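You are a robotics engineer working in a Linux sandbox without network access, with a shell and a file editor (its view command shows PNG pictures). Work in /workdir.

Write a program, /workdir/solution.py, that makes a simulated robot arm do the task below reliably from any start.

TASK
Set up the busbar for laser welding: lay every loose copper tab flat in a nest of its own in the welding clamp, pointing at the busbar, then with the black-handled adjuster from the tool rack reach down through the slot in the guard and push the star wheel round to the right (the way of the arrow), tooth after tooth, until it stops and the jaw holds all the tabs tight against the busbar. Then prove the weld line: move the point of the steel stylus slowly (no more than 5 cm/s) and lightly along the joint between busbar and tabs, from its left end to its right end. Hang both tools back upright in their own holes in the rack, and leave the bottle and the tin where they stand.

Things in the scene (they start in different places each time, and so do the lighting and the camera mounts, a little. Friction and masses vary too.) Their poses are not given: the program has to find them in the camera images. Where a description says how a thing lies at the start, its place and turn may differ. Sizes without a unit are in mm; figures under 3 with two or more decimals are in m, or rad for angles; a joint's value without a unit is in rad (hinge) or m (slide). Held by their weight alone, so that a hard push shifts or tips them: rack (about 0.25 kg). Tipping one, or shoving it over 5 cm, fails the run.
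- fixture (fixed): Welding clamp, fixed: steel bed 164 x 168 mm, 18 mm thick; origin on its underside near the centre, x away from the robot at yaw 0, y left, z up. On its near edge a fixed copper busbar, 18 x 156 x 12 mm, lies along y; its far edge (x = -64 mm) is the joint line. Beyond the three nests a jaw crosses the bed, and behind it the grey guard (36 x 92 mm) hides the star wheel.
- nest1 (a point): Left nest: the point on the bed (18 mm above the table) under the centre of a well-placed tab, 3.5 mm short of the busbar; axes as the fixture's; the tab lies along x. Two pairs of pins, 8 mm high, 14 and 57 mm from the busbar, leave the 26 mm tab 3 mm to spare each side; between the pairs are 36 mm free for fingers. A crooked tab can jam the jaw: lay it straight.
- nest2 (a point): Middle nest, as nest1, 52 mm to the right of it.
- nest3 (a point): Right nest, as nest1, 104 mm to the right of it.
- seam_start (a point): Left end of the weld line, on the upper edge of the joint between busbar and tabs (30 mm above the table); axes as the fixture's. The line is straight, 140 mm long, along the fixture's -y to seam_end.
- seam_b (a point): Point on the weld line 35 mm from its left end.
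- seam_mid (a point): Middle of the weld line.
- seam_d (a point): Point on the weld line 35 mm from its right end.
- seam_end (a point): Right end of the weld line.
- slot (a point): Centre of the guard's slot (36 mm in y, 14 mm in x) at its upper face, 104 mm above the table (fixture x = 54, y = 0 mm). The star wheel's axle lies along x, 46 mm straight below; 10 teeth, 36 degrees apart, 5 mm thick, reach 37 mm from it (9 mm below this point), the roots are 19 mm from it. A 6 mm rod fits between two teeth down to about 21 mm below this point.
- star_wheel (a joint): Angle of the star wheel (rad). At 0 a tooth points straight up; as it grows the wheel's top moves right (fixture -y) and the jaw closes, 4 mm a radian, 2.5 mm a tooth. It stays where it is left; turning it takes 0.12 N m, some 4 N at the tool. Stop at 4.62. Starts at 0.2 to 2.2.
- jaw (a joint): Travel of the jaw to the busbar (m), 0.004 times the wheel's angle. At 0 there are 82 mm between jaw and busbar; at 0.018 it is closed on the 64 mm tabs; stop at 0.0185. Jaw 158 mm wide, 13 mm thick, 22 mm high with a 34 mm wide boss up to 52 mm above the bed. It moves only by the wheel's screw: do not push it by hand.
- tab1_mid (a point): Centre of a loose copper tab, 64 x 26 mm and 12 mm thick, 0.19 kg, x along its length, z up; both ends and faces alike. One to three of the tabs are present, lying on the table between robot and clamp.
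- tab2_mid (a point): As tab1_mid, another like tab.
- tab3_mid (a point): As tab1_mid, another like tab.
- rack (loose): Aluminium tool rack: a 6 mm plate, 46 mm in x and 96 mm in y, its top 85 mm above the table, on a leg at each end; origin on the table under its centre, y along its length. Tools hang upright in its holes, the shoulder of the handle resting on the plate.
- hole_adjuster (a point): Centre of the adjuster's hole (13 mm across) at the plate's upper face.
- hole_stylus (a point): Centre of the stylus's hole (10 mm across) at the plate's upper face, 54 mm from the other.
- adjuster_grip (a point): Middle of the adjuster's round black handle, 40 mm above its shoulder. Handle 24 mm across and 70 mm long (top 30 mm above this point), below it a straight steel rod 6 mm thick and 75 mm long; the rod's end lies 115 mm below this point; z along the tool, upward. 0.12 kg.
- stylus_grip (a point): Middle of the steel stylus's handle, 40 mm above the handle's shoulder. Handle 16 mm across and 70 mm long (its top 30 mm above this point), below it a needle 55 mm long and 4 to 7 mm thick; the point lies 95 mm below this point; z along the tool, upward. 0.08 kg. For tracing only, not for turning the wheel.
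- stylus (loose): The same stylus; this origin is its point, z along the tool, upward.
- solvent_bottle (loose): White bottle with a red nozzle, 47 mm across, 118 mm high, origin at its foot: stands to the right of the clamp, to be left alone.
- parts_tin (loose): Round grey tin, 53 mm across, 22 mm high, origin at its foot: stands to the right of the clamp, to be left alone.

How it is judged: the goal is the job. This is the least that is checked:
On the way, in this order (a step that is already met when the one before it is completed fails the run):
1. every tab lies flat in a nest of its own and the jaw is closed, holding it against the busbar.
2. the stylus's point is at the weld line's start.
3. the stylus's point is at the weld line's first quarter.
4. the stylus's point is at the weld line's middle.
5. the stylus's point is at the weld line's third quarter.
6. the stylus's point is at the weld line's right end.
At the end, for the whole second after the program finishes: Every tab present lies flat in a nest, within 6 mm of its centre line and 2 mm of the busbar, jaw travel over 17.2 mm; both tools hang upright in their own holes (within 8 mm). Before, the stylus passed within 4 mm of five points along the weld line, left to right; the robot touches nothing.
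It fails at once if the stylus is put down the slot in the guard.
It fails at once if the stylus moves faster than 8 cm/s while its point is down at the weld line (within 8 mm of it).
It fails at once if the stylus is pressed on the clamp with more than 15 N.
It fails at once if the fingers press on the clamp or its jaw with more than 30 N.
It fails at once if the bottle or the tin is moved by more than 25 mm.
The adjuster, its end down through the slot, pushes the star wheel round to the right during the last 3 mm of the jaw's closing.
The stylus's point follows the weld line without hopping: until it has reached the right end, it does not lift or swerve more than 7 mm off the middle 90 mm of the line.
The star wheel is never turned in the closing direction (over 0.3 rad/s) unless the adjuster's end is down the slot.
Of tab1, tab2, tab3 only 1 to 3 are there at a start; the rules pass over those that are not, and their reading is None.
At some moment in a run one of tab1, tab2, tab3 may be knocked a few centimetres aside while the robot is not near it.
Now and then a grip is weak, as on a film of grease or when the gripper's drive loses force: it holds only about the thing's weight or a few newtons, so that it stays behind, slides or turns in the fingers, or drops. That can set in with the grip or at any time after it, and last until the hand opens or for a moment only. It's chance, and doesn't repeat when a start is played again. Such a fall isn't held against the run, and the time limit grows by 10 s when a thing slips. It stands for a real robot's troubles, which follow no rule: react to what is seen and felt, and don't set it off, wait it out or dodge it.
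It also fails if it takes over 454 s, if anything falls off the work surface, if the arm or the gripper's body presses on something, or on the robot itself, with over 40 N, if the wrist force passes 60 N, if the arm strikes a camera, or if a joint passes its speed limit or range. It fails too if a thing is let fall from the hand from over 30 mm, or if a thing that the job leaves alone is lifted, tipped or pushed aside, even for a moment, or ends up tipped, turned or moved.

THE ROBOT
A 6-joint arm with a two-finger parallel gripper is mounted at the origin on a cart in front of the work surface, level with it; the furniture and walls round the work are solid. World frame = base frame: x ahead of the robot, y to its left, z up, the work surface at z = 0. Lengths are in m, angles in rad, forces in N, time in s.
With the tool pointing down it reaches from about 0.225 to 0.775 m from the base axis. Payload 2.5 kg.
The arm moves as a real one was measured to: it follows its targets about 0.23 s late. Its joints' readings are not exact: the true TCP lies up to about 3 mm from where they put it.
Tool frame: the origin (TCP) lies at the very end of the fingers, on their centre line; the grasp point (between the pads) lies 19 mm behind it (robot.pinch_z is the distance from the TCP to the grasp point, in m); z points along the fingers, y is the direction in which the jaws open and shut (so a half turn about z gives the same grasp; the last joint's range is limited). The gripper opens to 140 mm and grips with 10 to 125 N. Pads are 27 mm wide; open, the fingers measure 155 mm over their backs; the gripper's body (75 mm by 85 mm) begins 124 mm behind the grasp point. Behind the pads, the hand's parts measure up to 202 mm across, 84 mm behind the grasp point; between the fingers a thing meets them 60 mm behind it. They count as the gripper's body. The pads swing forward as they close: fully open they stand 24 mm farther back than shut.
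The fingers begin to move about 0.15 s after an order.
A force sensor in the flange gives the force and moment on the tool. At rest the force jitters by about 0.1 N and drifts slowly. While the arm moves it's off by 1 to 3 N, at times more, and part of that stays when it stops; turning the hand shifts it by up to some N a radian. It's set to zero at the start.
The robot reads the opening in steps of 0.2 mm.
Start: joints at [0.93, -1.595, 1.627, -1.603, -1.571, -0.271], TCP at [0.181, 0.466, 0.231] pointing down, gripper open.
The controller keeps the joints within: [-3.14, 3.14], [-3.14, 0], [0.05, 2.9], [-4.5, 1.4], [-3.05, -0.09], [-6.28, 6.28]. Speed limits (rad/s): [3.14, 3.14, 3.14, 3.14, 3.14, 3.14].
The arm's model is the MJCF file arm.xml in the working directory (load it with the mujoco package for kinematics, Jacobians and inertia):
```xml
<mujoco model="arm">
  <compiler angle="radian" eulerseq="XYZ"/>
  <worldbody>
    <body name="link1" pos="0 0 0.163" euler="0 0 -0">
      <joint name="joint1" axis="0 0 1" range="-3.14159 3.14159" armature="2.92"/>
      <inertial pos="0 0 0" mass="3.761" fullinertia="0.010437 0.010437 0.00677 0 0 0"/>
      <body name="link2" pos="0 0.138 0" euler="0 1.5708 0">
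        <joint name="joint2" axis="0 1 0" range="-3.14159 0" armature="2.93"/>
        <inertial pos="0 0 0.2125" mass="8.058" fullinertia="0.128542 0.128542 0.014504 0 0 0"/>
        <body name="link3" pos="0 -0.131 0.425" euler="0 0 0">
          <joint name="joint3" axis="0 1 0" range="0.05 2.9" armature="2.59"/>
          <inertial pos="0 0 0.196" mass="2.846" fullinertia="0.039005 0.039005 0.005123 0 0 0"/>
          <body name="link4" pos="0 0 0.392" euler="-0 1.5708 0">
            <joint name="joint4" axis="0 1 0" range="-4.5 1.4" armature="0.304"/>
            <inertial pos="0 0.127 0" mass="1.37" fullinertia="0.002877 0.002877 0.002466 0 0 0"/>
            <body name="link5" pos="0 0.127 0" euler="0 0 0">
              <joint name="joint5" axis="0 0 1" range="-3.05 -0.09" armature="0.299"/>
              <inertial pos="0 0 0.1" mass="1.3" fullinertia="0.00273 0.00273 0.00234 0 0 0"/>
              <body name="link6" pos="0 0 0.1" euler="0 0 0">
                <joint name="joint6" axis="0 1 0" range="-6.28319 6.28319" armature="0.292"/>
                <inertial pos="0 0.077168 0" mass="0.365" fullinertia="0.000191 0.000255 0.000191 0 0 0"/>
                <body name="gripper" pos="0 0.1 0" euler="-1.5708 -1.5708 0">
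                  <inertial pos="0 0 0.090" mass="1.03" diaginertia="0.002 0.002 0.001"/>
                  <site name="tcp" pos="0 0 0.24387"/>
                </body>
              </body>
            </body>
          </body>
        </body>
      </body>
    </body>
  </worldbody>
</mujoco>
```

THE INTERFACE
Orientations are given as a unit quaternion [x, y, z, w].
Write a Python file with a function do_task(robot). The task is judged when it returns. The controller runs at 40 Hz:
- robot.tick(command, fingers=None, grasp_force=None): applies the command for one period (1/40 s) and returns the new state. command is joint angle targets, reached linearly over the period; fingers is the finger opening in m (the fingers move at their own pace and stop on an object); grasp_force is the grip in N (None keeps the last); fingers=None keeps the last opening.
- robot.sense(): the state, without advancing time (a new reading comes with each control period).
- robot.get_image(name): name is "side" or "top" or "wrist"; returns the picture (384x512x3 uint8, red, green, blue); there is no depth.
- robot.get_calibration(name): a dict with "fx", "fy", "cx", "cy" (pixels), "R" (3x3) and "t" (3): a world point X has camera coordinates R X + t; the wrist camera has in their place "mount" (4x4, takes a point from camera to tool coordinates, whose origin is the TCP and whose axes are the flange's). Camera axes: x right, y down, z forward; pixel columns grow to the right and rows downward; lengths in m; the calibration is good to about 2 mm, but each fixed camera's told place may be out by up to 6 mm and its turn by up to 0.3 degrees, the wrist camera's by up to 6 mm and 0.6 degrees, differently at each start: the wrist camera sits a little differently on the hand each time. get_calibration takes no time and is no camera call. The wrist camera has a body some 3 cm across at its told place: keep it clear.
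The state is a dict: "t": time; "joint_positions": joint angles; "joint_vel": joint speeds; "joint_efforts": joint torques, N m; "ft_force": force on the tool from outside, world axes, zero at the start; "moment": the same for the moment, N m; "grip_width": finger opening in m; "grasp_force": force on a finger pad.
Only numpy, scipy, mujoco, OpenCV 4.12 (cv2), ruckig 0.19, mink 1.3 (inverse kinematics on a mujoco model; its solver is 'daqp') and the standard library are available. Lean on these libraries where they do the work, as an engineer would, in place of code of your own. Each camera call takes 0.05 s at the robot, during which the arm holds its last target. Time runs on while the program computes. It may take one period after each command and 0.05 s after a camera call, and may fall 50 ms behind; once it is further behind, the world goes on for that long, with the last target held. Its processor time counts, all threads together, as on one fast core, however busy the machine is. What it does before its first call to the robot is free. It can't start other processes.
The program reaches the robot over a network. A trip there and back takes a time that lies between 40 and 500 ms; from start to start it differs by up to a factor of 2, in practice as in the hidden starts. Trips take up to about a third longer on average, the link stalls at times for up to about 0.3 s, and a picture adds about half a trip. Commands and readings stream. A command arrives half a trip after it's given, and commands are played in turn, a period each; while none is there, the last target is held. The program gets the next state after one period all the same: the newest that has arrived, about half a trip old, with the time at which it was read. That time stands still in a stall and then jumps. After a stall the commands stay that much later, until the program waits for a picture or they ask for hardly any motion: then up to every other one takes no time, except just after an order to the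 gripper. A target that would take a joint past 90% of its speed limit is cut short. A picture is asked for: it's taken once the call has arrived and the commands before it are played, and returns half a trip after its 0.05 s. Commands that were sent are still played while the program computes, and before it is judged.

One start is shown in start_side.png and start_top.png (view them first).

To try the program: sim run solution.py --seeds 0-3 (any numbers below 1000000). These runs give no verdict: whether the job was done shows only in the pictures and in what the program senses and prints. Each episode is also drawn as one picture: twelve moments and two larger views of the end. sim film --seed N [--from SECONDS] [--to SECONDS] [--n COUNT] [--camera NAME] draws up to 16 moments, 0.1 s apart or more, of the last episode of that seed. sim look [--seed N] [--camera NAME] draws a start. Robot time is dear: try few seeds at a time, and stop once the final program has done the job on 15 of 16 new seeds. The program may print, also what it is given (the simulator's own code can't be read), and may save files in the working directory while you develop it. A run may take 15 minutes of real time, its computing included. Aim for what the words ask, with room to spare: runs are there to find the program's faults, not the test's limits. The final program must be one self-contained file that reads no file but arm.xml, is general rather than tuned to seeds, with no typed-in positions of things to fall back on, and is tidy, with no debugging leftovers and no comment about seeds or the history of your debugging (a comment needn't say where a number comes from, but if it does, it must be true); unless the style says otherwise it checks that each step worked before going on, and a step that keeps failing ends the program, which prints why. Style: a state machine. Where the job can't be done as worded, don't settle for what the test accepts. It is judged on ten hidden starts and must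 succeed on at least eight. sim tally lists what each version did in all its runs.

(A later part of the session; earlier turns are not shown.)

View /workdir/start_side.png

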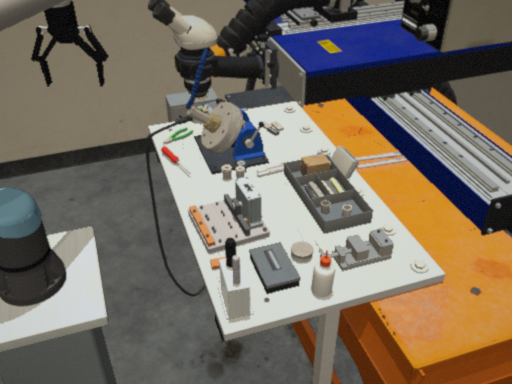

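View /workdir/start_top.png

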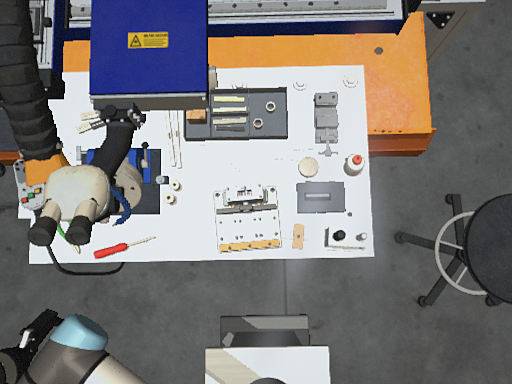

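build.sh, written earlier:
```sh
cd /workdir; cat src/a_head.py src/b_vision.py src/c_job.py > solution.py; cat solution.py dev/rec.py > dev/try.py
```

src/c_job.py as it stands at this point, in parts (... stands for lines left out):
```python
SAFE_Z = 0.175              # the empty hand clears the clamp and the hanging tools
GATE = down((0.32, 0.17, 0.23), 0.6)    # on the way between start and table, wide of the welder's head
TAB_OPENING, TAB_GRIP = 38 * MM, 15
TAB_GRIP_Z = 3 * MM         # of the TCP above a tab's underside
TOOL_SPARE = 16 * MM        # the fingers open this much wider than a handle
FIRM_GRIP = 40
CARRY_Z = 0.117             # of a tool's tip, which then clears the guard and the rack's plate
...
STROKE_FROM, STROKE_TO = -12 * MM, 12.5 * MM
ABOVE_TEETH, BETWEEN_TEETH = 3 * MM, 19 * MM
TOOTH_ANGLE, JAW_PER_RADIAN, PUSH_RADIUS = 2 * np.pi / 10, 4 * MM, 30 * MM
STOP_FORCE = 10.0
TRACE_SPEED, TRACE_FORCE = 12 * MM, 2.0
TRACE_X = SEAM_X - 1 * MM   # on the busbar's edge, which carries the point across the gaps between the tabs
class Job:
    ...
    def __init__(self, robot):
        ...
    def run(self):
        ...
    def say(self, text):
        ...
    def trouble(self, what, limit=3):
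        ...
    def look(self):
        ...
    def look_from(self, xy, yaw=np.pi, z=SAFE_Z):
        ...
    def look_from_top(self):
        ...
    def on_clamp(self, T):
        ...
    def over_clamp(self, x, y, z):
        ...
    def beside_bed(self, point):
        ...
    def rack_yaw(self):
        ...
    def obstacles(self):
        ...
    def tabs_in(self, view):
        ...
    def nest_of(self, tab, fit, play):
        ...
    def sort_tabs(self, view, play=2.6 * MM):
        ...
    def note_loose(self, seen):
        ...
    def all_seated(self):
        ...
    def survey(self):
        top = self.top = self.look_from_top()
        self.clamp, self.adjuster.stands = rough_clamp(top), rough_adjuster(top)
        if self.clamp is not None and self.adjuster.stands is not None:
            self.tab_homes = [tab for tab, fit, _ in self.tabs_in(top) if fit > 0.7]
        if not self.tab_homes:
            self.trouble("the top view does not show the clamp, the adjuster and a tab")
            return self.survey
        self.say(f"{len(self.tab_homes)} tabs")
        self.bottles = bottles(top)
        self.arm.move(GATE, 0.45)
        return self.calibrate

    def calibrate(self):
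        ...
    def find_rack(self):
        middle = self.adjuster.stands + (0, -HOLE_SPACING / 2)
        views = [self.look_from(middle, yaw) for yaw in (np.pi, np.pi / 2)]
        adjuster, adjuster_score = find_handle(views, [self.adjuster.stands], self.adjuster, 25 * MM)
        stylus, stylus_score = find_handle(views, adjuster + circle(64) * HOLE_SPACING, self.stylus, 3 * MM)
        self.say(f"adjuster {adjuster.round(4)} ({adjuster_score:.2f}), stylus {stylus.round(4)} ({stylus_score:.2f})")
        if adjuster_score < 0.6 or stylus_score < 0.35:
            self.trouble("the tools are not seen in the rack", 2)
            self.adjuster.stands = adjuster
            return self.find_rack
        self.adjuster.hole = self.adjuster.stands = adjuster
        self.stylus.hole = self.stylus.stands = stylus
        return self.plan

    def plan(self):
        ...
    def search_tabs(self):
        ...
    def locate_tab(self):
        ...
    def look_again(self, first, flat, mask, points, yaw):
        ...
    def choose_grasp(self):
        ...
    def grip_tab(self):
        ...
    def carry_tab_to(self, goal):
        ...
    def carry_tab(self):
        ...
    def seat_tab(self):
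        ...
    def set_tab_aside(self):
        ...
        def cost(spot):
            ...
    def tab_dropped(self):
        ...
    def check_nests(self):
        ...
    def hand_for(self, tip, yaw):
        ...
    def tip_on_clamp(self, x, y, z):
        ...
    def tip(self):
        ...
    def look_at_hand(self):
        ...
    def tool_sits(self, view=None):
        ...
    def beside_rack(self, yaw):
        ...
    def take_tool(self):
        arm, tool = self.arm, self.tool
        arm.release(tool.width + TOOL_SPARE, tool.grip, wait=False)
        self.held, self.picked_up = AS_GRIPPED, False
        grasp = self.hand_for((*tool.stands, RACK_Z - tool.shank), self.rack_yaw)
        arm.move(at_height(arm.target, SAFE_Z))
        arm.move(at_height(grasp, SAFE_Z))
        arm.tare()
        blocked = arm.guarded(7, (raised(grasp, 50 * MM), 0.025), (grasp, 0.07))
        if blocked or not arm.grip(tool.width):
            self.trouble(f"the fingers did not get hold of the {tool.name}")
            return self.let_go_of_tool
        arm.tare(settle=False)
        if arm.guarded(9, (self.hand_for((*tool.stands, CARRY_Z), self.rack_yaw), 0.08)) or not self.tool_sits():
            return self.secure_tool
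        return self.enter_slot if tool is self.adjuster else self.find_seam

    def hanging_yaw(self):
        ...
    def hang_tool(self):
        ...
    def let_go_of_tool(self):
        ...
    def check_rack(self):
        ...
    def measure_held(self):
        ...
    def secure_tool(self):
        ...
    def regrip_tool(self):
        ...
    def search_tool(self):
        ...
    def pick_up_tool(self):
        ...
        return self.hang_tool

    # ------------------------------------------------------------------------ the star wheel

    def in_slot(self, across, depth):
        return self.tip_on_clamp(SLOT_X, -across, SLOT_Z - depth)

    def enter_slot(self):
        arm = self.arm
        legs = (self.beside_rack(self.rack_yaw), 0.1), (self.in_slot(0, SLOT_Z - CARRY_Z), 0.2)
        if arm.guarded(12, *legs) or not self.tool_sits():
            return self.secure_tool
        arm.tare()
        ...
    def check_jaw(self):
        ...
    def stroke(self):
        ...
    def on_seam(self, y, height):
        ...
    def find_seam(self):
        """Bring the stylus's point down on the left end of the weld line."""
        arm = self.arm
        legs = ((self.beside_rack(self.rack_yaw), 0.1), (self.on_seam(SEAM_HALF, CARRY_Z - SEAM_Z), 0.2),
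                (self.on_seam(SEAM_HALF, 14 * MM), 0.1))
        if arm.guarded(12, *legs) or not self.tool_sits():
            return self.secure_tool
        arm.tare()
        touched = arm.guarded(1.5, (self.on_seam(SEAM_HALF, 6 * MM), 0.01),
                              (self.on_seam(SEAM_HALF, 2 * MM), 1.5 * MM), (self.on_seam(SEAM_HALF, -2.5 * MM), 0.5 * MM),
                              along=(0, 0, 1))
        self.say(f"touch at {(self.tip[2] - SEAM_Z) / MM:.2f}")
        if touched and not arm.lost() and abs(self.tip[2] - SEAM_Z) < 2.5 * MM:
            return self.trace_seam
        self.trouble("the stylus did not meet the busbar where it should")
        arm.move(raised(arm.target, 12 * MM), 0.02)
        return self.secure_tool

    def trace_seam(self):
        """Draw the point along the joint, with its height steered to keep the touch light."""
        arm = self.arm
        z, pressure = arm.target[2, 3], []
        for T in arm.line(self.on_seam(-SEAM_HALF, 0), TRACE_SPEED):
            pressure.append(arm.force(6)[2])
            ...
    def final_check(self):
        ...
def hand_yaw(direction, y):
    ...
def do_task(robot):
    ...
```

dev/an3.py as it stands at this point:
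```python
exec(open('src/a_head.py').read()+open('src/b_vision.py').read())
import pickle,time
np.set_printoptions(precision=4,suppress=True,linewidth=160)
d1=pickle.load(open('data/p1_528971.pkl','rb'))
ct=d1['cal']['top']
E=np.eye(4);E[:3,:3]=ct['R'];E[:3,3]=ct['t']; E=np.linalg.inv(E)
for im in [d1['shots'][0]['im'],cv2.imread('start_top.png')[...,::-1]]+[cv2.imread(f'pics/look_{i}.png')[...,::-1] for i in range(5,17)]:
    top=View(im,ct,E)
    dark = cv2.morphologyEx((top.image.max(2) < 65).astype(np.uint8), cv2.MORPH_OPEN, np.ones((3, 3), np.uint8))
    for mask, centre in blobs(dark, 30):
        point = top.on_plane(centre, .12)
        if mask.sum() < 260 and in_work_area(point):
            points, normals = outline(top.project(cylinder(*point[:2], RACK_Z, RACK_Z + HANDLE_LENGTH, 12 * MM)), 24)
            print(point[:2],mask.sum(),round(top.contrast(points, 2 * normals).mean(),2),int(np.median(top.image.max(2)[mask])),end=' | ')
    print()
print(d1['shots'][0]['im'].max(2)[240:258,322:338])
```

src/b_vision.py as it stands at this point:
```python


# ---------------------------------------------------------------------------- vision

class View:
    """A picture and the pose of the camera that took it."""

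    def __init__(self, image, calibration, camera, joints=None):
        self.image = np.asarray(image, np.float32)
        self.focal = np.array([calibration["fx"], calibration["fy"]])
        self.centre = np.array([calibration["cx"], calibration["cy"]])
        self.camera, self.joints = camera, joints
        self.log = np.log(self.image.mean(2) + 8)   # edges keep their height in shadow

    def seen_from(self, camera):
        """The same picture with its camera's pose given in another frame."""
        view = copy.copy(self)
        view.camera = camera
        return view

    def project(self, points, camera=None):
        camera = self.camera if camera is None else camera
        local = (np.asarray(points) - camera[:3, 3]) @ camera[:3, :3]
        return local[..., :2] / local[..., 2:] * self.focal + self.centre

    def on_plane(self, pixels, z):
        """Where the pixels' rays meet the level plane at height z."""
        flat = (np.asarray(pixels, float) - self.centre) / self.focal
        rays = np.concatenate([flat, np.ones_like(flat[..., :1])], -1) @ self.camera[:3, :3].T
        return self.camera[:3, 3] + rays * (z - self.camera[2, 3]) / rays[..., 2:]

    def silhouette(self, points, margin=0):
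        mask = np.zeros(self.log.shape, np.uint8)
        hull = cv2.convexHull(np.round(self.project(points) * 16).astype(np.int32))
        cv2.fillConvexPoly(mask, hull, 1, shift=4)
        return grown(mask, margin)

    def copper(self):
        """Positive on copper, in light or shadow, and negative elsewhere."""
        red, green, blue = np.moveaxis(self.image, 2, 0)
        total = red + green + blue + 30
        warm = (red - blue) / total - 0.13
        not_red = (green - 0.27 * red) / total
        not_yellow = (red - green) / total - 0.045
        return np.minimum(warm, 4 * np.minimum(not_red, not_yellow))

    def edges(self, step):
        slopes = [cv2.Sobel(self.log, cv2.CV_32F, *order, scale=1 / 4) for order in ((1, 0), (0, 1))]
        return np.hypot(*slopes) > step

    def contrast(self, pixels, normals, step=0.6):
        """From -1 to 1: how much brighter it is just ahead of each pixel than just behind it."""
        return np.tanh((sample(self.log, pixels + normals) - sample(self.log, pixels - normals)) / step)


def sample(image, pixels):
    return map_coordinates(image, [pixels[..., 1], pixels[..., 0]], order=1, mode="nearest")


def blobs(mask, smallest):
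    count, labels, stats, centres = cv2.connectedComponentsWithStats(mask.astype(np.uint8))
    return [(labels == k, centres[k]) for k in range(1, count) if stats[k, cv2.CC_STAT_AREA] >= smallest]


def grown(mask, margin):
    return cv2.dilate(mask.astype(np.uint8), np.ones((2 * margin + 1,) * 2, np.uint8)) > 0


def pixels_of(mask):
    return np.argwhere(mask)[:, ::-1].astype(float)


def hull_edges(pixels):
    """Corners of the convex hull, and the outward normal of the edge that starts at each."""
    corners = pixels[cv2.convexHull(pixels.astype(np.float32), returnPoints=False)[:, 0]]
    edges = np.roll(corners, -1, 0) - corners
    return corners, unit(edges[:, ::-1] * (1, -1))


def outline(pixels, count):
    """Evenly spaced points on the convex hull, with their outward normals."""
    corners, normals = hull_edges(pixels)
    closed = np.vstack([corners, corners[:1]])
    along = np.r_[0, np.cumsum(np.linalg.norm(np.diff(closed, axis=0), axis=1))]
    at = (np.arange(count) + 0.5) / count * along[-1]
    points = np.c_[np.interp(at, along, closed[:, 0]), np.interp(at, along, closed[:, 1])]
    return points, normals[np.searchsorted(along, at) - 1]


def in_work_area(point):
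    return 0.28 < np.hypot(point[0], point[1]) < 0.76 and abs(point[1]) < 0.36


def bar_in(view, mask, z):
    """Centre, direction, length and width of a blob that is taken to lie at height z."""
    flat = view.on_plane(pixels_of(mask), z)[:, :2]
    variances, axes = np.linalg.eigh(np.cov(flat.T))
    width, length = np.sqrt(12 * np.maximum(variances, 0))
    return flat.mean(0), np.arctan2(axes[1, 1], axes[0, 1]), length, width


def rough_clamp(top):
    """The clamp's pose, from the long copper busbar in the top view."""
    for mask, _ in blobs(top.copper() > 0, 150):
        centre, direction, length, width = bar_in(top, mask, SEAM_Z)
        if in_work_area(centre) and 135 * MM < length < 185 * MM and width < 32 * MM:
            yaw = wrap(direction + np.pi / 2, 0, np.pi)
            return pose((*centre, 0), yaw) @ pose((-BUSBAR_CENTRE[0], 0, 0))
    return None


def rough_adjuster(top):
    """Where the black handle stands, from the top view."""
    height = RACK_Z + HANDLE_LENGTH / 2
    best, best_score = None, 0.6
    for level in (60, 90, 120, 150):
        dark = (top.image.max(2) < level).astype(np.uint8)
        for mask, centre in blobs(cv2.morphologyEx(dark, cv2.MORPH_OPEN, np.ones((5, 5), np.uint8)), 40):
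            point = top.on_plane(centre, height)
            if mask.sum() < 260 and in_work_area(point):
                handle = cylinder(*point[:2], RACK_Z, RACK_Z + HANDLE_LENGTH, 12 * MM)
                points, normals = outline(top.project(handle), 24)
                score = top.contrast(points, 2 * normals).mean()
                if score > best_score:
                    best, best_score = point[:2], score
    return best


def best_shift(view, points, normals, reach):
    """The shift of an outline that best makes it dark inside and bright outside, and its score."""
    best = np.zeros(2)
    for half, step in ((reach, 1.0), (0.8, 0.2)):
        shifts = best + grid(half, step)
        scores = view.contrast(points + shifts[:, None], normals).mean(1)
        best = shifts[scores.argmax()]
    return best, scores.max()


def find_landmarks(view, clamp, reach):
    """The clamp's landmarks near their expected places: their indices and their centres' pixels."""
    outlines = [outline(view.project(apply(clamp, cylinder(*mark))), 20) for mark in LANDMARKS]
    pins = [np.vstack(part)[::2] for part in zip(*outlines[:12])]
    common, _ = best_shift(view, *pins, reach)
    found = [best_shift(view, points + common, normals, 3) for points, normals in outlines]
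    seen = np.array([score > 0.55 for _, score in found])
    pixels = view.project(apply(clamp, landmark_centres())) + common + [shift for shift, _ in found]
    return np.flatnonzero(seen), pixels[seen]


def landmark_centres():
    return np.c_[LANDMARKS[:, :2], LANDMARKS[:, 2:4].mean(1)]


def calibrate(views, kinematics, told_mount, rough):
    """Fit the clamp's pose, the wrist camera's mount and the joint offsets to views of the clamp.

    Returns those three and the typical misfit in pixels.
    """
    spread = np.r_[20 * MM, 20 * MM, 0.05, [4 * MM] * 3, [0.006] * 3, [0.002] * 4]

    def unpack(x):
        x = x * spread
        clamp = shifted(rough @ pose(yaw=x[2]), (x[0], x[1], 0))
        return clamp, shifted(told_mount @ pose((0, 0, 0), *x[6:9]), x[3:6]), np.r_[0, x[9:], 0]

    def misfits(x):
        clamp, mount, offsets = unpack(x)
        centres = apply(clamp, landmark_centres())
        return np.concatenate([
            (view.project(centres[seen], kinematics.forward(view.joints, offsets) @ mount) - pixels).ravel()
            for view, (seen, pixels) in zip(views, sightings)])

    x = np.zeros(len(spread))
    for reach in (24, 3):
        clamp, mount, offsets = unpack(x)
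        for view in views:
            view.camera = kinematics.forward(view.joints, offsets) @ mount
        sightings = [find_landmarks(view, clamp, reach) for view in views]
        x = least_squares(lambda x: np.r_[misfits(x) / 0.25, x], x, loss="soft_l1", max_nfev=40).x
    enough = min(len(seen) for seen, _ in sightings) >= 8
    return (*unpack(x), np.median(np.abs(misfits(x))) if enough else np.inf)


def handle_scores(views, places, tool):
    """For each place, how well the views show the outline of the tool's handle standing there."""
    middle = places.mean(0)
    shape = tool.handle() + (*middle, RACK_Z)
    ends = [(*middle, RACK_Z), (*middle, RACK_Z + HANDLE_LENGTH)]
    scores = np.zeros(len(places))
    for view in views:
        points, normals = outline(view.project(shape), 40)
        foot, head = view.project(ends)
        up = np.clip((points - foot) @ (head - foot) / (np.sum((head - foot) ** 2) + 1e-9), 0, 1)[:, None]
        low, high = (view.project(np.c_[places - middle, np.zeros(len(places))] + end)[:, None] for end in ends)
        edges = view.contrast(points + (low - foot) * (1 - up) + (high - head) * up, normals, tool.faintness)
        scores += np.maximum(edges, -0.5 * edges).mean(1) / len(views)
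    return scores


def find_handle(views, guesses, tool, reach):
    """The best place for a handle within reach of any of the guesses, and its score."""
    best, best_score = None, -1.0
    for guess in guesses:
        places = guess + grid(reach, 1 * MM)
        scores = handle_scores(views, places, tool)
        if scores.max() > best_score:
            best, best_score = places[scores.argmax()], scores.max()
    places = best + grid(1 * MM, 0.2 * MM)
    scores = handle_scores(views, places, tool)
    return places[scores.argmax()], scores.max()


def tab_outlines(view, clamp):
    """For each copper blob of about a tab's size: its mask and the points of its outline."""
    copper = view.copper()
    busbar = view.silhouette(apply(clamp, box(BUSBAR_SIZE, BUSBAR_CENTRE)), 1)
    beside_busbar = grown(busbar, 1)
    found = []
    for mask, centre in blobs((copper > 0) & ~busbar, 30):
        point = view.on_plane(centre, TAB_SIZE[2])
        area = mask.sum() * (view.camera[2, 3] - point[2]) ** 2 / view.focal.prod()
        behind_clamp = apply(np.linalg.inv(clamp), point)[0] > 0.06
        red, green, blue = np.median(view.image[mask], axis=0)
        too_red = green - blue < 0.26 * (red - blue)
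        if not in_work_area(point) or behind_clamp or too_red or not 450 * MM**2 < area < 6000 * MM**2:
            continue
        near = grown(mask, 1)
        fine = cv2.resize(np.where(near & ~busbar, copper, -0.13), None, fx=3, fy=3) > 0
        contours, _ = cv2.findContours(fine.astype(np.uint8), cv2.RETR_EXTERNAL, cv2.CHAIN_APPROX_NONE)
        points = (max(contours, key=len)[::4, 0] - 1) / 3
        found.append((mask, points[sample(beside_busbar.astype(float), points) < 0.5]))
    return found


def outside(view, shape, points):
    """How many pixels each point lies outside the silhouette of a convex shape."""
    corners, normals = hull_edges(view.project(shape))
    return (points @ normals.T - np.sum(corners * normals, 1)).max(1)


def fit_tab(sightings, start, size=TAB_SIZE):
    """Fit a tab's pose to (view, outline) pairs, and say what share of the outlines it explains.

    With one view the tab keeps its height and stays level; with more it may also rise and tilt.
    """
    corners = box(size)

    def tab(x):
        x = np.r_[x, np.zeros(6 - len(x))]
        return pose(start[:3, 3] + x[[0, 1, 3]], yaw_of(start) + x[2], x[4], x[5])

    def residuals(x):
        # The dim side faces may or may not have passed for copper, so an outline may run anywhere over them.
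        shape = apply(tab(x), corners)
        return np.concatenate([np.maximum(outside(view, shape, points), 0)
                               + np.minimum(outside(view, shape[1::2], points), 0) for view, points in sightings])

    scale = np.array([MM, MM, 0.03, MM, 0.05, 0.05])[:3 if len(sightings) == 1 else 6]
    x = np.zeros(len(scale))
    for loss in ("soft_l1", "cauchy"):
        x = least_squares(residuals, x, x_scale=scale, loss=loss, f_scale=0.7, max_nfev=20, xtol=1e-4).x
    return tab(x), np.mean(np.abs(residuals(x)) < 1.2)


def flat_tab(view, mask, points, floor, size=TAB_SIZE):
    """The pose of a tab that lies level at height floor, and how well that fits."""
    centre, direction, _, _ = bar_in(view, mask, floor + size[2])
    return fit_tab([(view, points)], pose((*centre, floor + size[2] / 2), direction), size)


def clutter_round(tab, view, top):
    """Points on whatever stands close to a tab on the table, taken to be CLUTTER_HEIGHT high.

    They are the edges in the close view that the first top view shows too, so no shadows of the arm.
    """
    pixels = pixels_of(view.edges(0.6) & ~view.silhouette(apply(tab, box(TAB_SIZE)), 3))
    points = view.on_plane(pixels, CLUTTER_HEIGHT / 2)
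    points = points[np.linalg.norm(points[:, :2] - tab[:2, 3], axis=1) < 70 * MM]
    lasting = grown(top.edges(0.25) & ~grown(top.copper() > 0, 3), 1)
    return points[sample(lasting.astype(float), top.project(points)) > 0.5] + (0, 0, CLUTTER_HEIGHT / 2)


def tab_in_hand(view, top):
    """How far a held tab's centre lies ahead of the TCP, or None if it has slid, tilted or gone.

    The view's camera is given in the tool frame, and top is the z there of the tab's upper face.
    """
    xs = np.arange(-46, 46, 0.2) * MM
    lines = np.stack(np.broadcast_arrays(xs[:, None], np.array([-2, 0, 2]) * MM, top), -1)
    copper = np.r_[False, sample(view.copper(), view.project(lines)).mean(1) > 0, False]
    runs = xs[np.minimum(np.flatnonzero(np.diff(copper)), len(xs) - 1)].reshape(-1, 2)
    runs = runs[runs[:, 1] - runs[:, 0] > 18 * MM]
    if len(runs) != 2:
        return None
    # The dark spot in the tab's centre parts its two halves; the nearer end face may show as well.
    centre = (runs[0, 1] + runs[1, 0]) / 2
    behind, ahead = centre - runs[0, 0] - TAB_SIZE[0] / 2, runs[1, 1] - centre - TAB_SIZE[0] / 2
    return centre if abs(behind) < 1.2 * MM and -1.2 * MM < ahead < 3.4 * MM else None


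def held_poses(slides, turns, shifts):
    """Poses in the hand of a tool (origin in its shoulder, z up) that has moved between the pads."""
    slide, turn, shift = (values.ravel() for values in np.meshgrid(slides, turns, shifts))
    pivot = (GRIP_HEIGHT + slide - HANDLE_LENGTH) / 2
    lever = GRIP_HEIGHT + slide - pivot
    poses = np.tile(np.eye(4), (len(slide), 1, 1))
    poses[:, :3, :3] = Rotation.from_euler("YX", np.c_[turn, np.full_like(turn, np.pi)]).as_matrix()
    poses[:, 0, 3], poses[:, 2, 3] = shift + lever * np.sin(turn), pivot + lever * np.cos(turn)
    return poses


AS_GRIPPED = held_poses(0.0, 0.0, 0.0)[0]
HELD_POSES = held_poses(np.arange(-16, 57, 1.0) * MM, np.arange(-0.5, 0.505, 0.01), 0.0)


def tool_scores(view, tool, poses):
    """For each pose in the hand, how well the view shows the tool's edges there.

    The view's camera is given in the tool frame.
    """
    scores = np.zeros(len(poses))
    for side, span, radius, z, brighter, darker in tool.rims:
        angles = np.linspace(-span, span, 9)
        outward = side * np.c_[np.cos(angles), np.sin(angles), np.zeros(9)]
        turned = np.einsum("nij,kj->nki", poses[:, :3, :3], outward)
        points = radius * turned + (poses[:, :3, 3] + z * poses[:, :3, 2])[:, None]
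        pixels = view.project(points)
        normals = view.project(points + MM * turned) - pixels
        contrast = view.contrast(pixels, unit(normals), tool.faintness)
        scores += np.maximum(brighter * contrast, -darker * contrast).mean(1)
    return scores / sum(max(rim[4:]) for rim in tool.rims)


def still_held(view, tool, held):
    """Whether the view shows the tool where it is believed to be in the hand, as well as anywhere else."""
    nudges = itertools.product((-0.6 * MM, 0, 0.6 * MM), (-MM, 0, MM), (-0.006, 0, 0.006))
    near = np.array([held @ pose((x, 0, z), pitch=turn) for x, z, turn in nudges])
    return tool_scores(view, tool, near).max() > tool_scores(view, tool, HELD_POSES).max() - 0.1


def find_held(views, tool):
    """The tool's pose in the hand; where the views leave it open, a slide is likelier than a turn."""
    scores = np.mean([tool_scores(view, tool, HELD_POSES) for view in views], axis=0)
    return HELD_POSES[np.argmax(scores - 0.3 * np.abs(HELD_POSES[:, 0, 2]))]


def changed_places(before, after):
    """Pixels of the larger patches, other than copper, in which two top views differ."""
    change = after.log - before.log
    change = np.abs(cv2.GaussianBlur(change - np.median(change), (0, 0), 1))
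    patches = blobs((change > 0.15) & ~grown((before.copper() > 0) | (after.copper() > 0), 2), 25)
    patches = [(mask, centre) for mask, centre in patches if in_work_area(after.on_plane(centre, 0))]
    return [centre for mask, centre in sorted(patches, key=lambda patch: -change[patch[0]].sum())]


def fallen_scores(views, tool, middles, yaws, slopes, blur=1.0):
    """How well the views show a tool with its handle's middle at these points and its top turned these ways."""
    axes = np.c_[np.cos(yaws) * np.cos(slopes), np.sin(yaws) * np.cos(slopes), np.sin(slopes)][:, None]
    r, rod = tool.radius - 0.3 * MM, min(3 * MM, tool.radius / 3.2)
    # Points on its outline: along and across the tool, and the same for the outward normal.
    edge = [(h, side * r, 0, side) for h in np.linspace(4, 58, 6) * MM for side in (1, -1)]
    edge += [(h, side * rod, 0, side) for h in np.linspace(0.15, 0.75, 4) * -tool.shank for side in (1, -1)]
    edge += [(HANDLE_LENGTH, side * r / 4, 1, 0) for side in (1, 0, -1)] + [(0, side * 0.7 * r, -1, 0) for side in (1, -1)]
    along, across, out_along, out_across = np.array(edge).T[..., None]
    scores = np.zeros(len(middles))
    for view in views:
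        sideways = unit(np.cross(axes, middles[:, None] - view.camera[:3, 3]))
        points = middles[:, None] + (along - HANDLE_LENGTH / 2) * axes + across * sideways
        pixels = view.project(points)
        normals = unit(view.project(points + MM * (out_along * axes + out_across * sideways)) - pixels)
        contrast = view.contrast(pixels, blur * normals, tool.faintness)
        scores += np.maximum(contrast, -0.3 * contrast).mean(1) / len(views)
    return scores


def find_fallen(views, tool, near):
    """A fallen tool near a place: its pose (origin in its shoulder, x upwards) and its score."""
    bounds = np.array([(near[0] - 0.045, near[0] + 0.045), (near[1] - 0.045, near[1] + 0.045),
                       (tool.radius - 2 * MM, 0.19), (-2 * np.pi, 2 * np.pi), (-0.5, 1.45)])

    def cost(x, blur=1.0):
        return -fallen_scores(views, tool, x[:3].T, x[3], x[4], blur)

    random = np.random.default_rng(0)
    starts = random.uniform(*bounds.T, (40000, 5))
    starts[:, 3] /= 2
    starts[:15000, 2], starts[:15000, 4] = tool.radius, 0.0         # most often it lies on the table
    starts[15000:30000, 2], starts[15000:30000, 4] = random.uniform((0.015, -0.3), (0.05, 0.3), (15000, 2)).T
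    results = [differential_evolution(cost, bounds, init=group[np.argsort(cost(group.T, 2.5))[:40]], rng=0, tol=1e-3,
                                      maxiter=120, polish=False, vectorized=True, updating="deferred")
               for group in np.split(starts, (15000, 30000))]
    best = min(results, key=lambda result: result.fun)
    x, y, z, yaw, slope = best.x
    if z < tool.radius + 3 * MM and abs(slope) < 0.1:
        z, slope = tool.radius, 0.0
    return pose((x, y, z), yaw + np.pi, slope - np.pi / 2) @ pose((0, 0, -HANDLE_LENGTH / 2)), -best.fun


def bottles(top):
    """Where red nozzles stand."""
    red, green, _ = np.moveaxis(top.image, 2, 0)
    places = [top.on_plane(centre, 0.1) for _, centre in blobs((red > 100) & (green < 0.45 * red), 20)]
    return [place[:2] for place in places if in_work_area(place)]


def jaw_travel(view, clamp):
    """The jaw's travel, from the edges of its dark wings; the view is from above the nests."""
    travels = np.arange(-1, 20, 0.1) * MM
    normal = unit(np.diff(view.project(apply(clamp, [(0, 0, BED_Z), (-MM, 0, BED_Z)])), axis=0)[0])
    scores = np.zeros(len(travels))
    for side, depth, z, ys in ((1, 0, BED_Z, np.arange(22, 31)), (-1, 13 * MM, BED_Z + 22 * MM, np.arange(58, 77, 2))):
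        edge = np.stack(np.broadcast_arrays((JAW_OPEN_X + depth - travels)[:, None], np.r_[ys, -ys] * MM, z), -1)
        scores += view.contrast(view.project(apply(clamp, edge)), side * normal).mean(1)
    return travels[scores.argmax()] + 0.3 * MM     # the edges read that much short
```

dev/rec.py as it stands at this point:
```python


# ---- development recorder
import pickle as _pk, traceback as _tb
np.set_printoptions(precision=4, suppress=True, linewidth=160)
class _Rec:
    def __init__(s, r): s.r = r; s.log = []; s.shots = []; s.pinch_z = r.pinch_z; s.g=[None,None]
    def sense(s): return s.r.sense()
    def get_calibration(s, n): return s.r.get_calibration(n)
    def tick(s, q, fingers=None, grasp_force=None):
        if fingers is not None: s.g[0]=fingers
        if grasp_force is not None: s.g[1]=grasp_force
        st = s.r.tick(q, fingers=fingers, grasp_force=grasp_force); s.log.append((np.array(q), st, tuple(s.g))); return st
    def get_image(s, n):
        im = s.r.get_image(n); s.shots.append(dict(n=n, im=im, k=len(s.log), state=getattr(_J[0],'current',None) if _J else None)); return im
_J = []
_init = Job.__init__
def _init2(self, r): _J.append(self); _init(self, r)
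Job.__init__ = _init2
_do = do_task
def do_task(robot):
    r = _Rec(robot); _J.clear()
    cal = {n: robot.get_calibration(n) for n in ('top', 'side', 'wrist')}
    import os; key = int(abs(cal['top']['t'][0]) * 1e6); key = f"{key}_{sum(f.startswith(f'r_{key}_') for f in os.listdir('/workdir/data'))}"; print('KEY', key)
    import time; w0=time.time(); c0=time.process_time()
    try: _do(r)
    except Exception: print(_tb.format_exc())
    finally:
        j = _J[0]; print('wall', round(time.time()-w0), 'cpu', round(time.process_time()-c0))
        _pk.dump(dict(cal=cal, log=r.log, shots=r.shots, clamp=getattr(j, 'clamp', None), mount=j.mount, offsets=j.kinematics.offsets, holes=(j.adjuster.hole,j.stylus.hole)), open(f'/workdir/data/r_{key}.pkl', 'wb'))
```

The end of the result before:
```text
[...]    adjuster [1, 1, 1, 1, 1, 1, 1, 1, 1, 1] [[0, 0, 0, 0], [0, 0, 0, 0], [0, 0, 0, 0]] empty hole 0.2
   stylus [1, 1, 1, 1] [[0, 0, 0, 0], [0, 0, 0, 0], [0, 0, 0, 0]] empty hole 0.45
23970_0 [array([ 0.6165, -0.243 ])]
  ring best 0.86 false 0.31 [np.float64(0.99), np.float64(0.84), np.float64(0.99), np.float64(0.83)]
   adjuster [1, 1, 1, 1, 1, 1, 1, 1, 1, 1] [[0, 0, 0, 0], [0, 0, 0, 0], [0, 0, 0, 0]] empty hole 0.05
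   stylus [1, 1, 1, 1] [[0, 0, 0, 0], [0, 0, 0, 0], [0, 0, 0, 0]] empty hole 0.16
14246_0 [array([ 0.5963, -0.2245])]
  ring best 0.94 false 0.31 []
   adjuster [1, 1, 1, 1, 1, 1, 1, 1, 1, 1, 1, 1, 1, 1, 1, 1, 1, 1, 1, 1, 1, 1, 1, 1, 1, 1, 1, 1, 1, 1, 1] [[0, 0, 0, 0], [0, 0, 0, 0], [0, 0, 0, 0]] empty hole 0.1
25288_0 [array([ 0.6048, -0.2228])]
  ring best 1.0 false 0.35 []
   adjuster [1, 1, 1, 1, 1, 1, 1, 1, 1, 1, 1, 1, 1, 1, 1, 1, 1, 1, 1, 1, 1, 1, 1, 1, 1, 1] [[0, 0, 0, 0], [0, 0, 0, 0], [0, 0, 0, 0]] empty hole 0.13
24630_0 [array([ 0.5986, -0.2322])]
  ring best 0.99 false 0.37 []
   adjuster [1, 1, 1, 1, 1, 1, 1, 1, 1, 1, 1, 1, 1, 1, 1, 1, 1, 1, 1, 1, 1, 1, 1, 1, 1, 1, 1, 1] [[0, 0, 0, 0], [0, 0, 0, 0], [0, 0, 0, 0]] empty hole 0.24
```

```bash
cd /workdir; python3 - <<'E'
s=open('src/c_job.py').read()
s=s.replace("stylus_score < 0.35","stylus_score < 0.5")
s=s.replace("self.bottles = bottles(top)","""self.bottles = [place for place in red_nozzles(top) if self.beside_bed((*place, 0)) > 40 * MM
                        and all(np.linalg.norm(place - home[:2, 3]) > 50 * MM for home in self.tab_homes)]""")
open('src/c_job.py','w').write(s)
s=open('src/b_vision.py').read()
s=s.replace('''def bottles(top):
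    """Where red nozzles stand."""''','''def red_nozzles(top):''')
open('src/b_vision.py','w').write(s)
s=open('dev/rec.py').read()
s=s.replace("        st = s.r.tick(q,","        fingers = s.inject(fingers)\n        st = s.r.tick(q,")
s=s.replace("    def sense(s):",'''    faults=[]; active=None; seen=None; n=0; visits=None
    def inject(s, fingers):
        j=_J[0]
        if s.visits is None: s.visits=Counter()
        if j.current!=s.seen: s.seen=j.current; s.n=0; s.visits[j.current]+=1
        s.n+=1
        for f in s.faults:
            if not s.active and (f[0],f[1],f[2])==(j.current,s.visits[j.current],s.n):
                s.active=[f[3],f[4]]; print('INJECT',f,round(s.log[-1][1]['t'],1),j.arm.target[:3,3])
        if s.active:
            s.active[1]-=1
            if fingers: s.active=None; return fingers
            if s.active[1]<0: s.active=None; return 0.0
            return s.active[0]
        return fingers
    def sense(s):''')
s=s.replace("    import os; key","    import os; key").replace("    import time; w0","    r.faults=FAULTS.get(int(key.split('_')[0]),[])\n    import time; w0")
s+="\nFAULTS={}\n"
open('dev/rec.py','w').write(s)
E
sh dev/build.sh; cp dev/try.py dev/inject.py; cat >> dev/inject.py <<'E'
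FAULTS={33644:[('enter_slot',1,60,0.027,2),('find_seam',1,60,0.019,2)],
 23970:[('enter_slot',1,62,0.03,15),('find_seam',1,62,0.022,15)],
 4513:[('stroke',2,150,0.0245,9999),('trace_seam',1,300,0.0165,9999)],
 24630:[('carry_tab',1,62,0.034,15),('carry_tab',3,72,0.034,15),('seat_tab',2,5,0.034,15),('carry_tab',6,50,0.034,15)]}
E
time sim run dev/inject.py --seeds 2,3,6,5
```

```text
seed 2: ran (288.61 s, 1.08 s of it while the program computed)
  peaks (forces smoothed over 0.04 s; joint_speed as a share of its limit): {'wrist_N': 41.52, 'joint_speed': 0.5}
  printed:
    KEY 33644_0
       0.0 s  survey: 1 tabs
      14.3 s  calibrate: clamp at [0.5517 0.0271], yaw -0.109, jaw travel 5.8 mm
      35.3 s  check_nests: 1 of 1 tabs seated
      41.6 s  find_rack: adjuster [ 0.4391 -0.166 ] (0.97), stylus [ 0.4242 -0.2179] (0.99)
    INJECT ('enter_slot', 1, 60, 0.027, 2) 52.5 [ 0.5285 -0.1161  0.201 ]
      55.3 s  secure_tool: the adjuster has slipped or struck something
      55.9 s  secure_tool: held [ 9.4  0.  34.2] -0.18
      57.9 s  secure_tool: held [ 9.9  0.  34.1] -0.19
      87.5 s  check_rack: adjuster [ 0.4 -0.2] 0.99
      87.5 s  check_rack: stylus [0.4 0. ] 0.99
     104.6 s  check_jaw: jaw travel 5.6 mm, 1 tabs seated
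     117.0 s  check_jaw: jaw travel 7.7 mm, 1 tabs seated
     126.3 s  check_jaw: jaw travel 10.1 mm, 1 tabs seated
     135.6 s  check_jaw: jaw travel 12.8 mm, 1 tabs seated
     145.0 s  check_jaw: jaw travel 15.2 mm, 1 tabs seated
     157.9 s  check_jaw: jaw travel 17.7 mm, 1 tabs seated
     166.4 s  check_jaw: jaw travel 18.7 mm, 1 tabs seated
     182.9 s  check_rack: adjuster [0.6 0. ] 0.99
     182.9 s  check_rack: stylus [ 0.2 -0.2] 0.99
    INJECT ('find_seam', 1, 60, 0.019, 2) 193.2 [ 0.4815 -0.149   0.181 ]
     197.3 s  secure_tool: the stylus has slipped or struck something
     197.9 s  secure_tool: held [ 1.5  0.  28. ] -0.03
     199.9 s  secure_tool: held [ 2.  0. 28.] -0.04
     229.6 s  check_rack: adjuster [0.6 0. ] 0.99
     229.6 s  check_rack: stylus [-0.2  0.4] 0.99
     252.4 s  find_seam: touch at 0.06
     265.1 s  trace_seam: traced with 0.7 to 3.3 N, mean 1.8 N
     283.5 s  check_rack: adjuster [0.6 0. ] 0.99
     283.5 s  check_rack: stylus [-0.2  0. ] 0.99
     286.7 s  final_check: done: jaw travel 18.5 mm, tabs [-0.4] mm from the busbar
    wall 734 cpu 26
seed 3: ran (152.94 s, 9.19 s of it while the program computed)
  peaks (forces smoothed over 0.04 s; joint_speed as a share of its limit): {'wrist_N': 3.31, 'joint_speed': 0.69}
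  printed:
    KEY 23970_1
       0.0 s  survey: 1 tabs
      12.9 s  calibrate: clamp at [0.4885 0.0301], yaw 0.013, jaw travel 6.7 mm
      31.8 s  check_nests: 1 of 1 tabs seated
      37.5 s  find_rack: adjuster [ 0.4298 -0.201 ] (0.98), stylus [ 0.4185 -0.2535] (0.87)
    INJECT ('enter_slot', 1, 62, 0.03, 15) 47.6 [ 0.5039 -0.1285  0.201 ]
      49.5 s  secure_tool: the adjuster has slipped or struck something
      53.0 s  check_rack: adjuster [ 4.6 -7. ] 0.12
      53.0 s  check_rack: stylus [0.2 0. ] 0.83
      55.9 s  check_rack: adjuster [ 4.6 -7. ] 0.08
      55.9 s  search_tool: the adjuster is not in the rack
      69.4 s  search_tool: near [ 0.438 -0.216  0.02 ]: [ 0.4924 -0.1589  0.0009] [-0.26 -0.45  0.86] score 0.45
      75.1 s  search_tool: near [ 0.306 -0.084  0.02 ]: [ 0.3569 -0.1581  0.0405] [-0.18  0.83  0.53] score 0.31
      80.3 s  search_tool: near [ 0.341 -0.115  0.02 ]: [ 0.3803 -0.0848  0.1429] [-0.03 -1.    0.04] score 0.37
      84.2 s  check_rack: adjuster [ 4.4 -7. ] 0.12
      84.2 s  check_rack: stylus [0.2 0. ] 0.83
      87.2 s  check_rack: adjuster [ 4.6 -7. ] 0.08
      87.2 s  search_tool: the adjuster is not in the rack
     100.6 s  search_tool: near [ 0.438 -0.216  0.02 ]: [ 0.4924 -0.1587  0.0005] [-0.26 -0.45  0.86] score 0.45
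     106.7 s  search_tool: near [ 0.306 -0.084  0.02 ]: [ 0.3573 -0.1588  0.0368] [-0.18  0.85  0.5 ] score 0.34
     112.6 s  search_tool: near [ 0.341 -0.115  0.02 ]: [ 0.3857 -0.0696  0.1243] [-0.01 -0.98  0.18] score 0.35
     117.0 s  check_rack: adjuster [ 4.4 -7. ] 0.12
     117.0 s  check_rack: stylus [0.2 0. ] 0.83
     120.0 s  check_rack: adjuster [ 4.6 -7. ] 0.08
     120.0 s  search_tool: the adjuster is not in the rack
     133.2 s  search_tool: near [ 0.438 -0.216  0.02 ]: [ 0.4921 -0.1493 -0.0005] [-0.25 -0.62  0.74] score 0.43
     138.7 s  search_tool: near [ 0.306 -0.084  0.02 ]: [ 0.3522 -0.1277  0.0978] [-0.04  0.87  0.48] score 0.35
     144.2 s  search_tool: near [ 0.342 -0.115  0.02 ]: [ 0.3827 -0.0962  0.1348] [ 0.07 -0.92 -0.38] score 0.35
     148.3 s  check_rack: adjuster [ 4.4 -7. ] 0.12
     148.3 s  check_rack: stylus [0.2 0. ] 0.83
     151.3 s  check_rack: adjuster [ 4.6 -7. ] 0.08
     151.3 s  search_tool: the adjuster is not in the rack
     151.3 s  search_tool: giving up: the adjuster is not in the rack (4 times)
    wall 344 cpu 42
seed 6: ran (223.3 s, 4.13 s of it while the program computed)
  peaks (forces smoothed over 0.04 s; joint_speed as a share of its limit): {'wrist_N': 7.21, 'joint_speed': 0.66}
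  printed:
    KEY 4513_0
       0.0 s  survey: 1 tabs
      14.0 s  calibrate: clamp at [0.5553 0.0244], yaw -0.036, jaw travel 3.3 mm
      18.0 s  locate_tab: a tab is not where it was
      36.4 s  check_nests: 1 of 1 tabs seated
      42.3 s  find_rack: adjuster [ 0.4417 -0.1593] (0.99), stylus [ 0.436  -0.2129] (1.00)
      58.9 s  check_jaw: jaw travel 3.2 mm, 1 tabs seated
      71.0 s  check_jaw: jaw travel 5.0 mm, 1 tabs seated
    INJECT ('stroke', 2, 150, 0.0245, 9999) 74.8 [0.6089 0.0144 0.169 ]
      83.4 s  secure_tool: the adjuster has slipped or struck something
      86.0 s  secure_tool: held [-3.6  0.  32.9] 0.07
      91.1 s  secure_tool: held [-3.1  0.  33.9] 0.06
     103.8 s  secure_tool: the adjuster has slipped or struck something
     104.4 s  secure_tool: held [13.6  0.  53.5] -0.22
     106.2 s  secure_tool: held [14.2  0.  53.4] -0.23
     117.7 s  secure_tool: the adjuster has slipped or struck something
     118.2 s  secure_tool: held [-7.4  0.  64.6] 0.11
     120.1 s  secure_tool: held [15.4  0.  63.2] -0.23
     131.2 s  secure_tool: the adjuster has slipped or struck something
     131.8 s  secure_tool: held [ 4.8  0.  10.7] -0.12
     133.6 s  secure_tool: held [-6.6  0.  18.5] 0.15
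     137.0 s  secure_tool: the adjuster has slipped or struck something
     140.3 s  check_rack: adjuster [ 5.2 -5.2] 0.06
     140.3 s  check_rack: stylus [0.2 0. ] 1.00
     143.4 s  check_rack: adjuster [ 5.4 -5.2] 0.06
     143.4 s  search_tool: the adjuster is not in the rack
     157.1 s  search_tool: near [ 0.611 -0.055  0.02 ]: [ 0.5979 -0.0207  0.1218] [-0.25 -0.96  0.07] score 0.76
     169.7 s  search_tool: the adjuster is not in the rack
     183.3 s  search_tool: near [ 0.608 -0.055  0.02 ]: [ 0.596  -0.0209  0.1217] [-0.29 -0.95  0.08] score 0.78
     195.7 s  search_tool: the adjuster is not in the rack
     209.3 s  search_tool: near [ 0.607 -0.056  0.02 ]: [ 0.5738 -0.0856  0.1212] [ 0.32  0.95 -0.03] score 0.65
     221.6 s  search_tool: the adjuster is not in the rack
     221.6 s  search_tool: giving up: the adjuster is not in the rack (4 times)
    wall 528 cpu 30
seed 5: ran (261.03 s, 1.24 s of it while the program computed)
  peaks (forces smoothed over 0.04 s; joint_speed as a share of its limit): {'wrist_N': 13.89, 'joint_speed': 0.49}
  printed:
    KEY 24630_1
       0.0 s  survey: 3 tabs
      14.1 s  calibrate: clamp at [0.587  0.0521], yaw -0.061, jaw travel 3.7 mm
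    INJECT ('carry_tab', 1, 62, 0.034, 15) 25.5 [0.5023 0.1202 0.058 ]
      26.4 s  tab_dropped: the tab has slipped out of the fingers
      29.6 s  check_nests: 0 of 3 tabs seated
      48.9 s  check_nests: 1 of 3 tabs seated
      57.5 s  tab_dropped: the tab has slipped out of the fingers
      61.3 s  check_nests: 1 of 3 tabs seated
    INJECT ('seat_tab', 2, 5, 0.034, 15) 73.4 [0.5595 0.0538 0.058 ]
      74.3 s  tab_dropped: the tab has slipped out of the fingers
      77.7 s  check_nests: 2 of 3 tabs seated
      96.8 s  check_nests: 3 of 3 tabs seated
     103.0 s  find_rack: adjuster [ 0.428  -0.1805] (0.99), stylus [ 0.4127 -0.2324] (1.00)
     120.0 s  check_jaw: jaw travel 3.7 mm, 3 tabs seated
     131.4 s  check_jaw: jaw travel 4.9 mm, 3 tabs seated
     140.7 s  check_jaw: jaw travel 7.3 mm, 3 tabs seated
     149.9 s  check_jaw: jaw travel 9.8 mm, 3 tabs seated
     159.2 s  check_jaw: jaw travel 12.2 mm, 3 tabs seated
     168.4 s  check_jaw: jaw travel 14.7 mm, 3 tabs seated
     177.6 s  check_jaw: jaw travel 17.5 mm, 3 tabs seated
     185.9 s  check_jaw: jaw travel 18.2 mm, 3 tabs seated
     202.7 s  check_rack: adjuster [0. 0.] 0.99
     202.7 s  check_rack: stylus [0.2 0. ] 1.00
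     225.3 s  find_seam: touch at 0.10
     237.8 s  trace_seam: traced with 0.2 to 3.0 N, mean 1.7 N
     255.9 s  check_rack: adjuster [0. 0.] 0.99
     255.9 s  check_rack: stylus [-0.2  0.2] 1.00
     259.4 s  final_check: done: jaw travel 18.0 mm, tabs [-0.1 -1.1 -0.6] mm from the busbar
    wall 631 cpu 25
seed 2 drawn, picture: /workdir/pics/film_22_2.png
seed 3 drawn, picture: /workdir/pics/film_22_3.png
seed 5 drawn, picture: /workdir/pics/film_22_5.png
seed 6 drawn, picture: /workdir/pics/film_22_6.png
4 run

real	12m48.454s
user	0m0.058s
sys	0m0.016s
```

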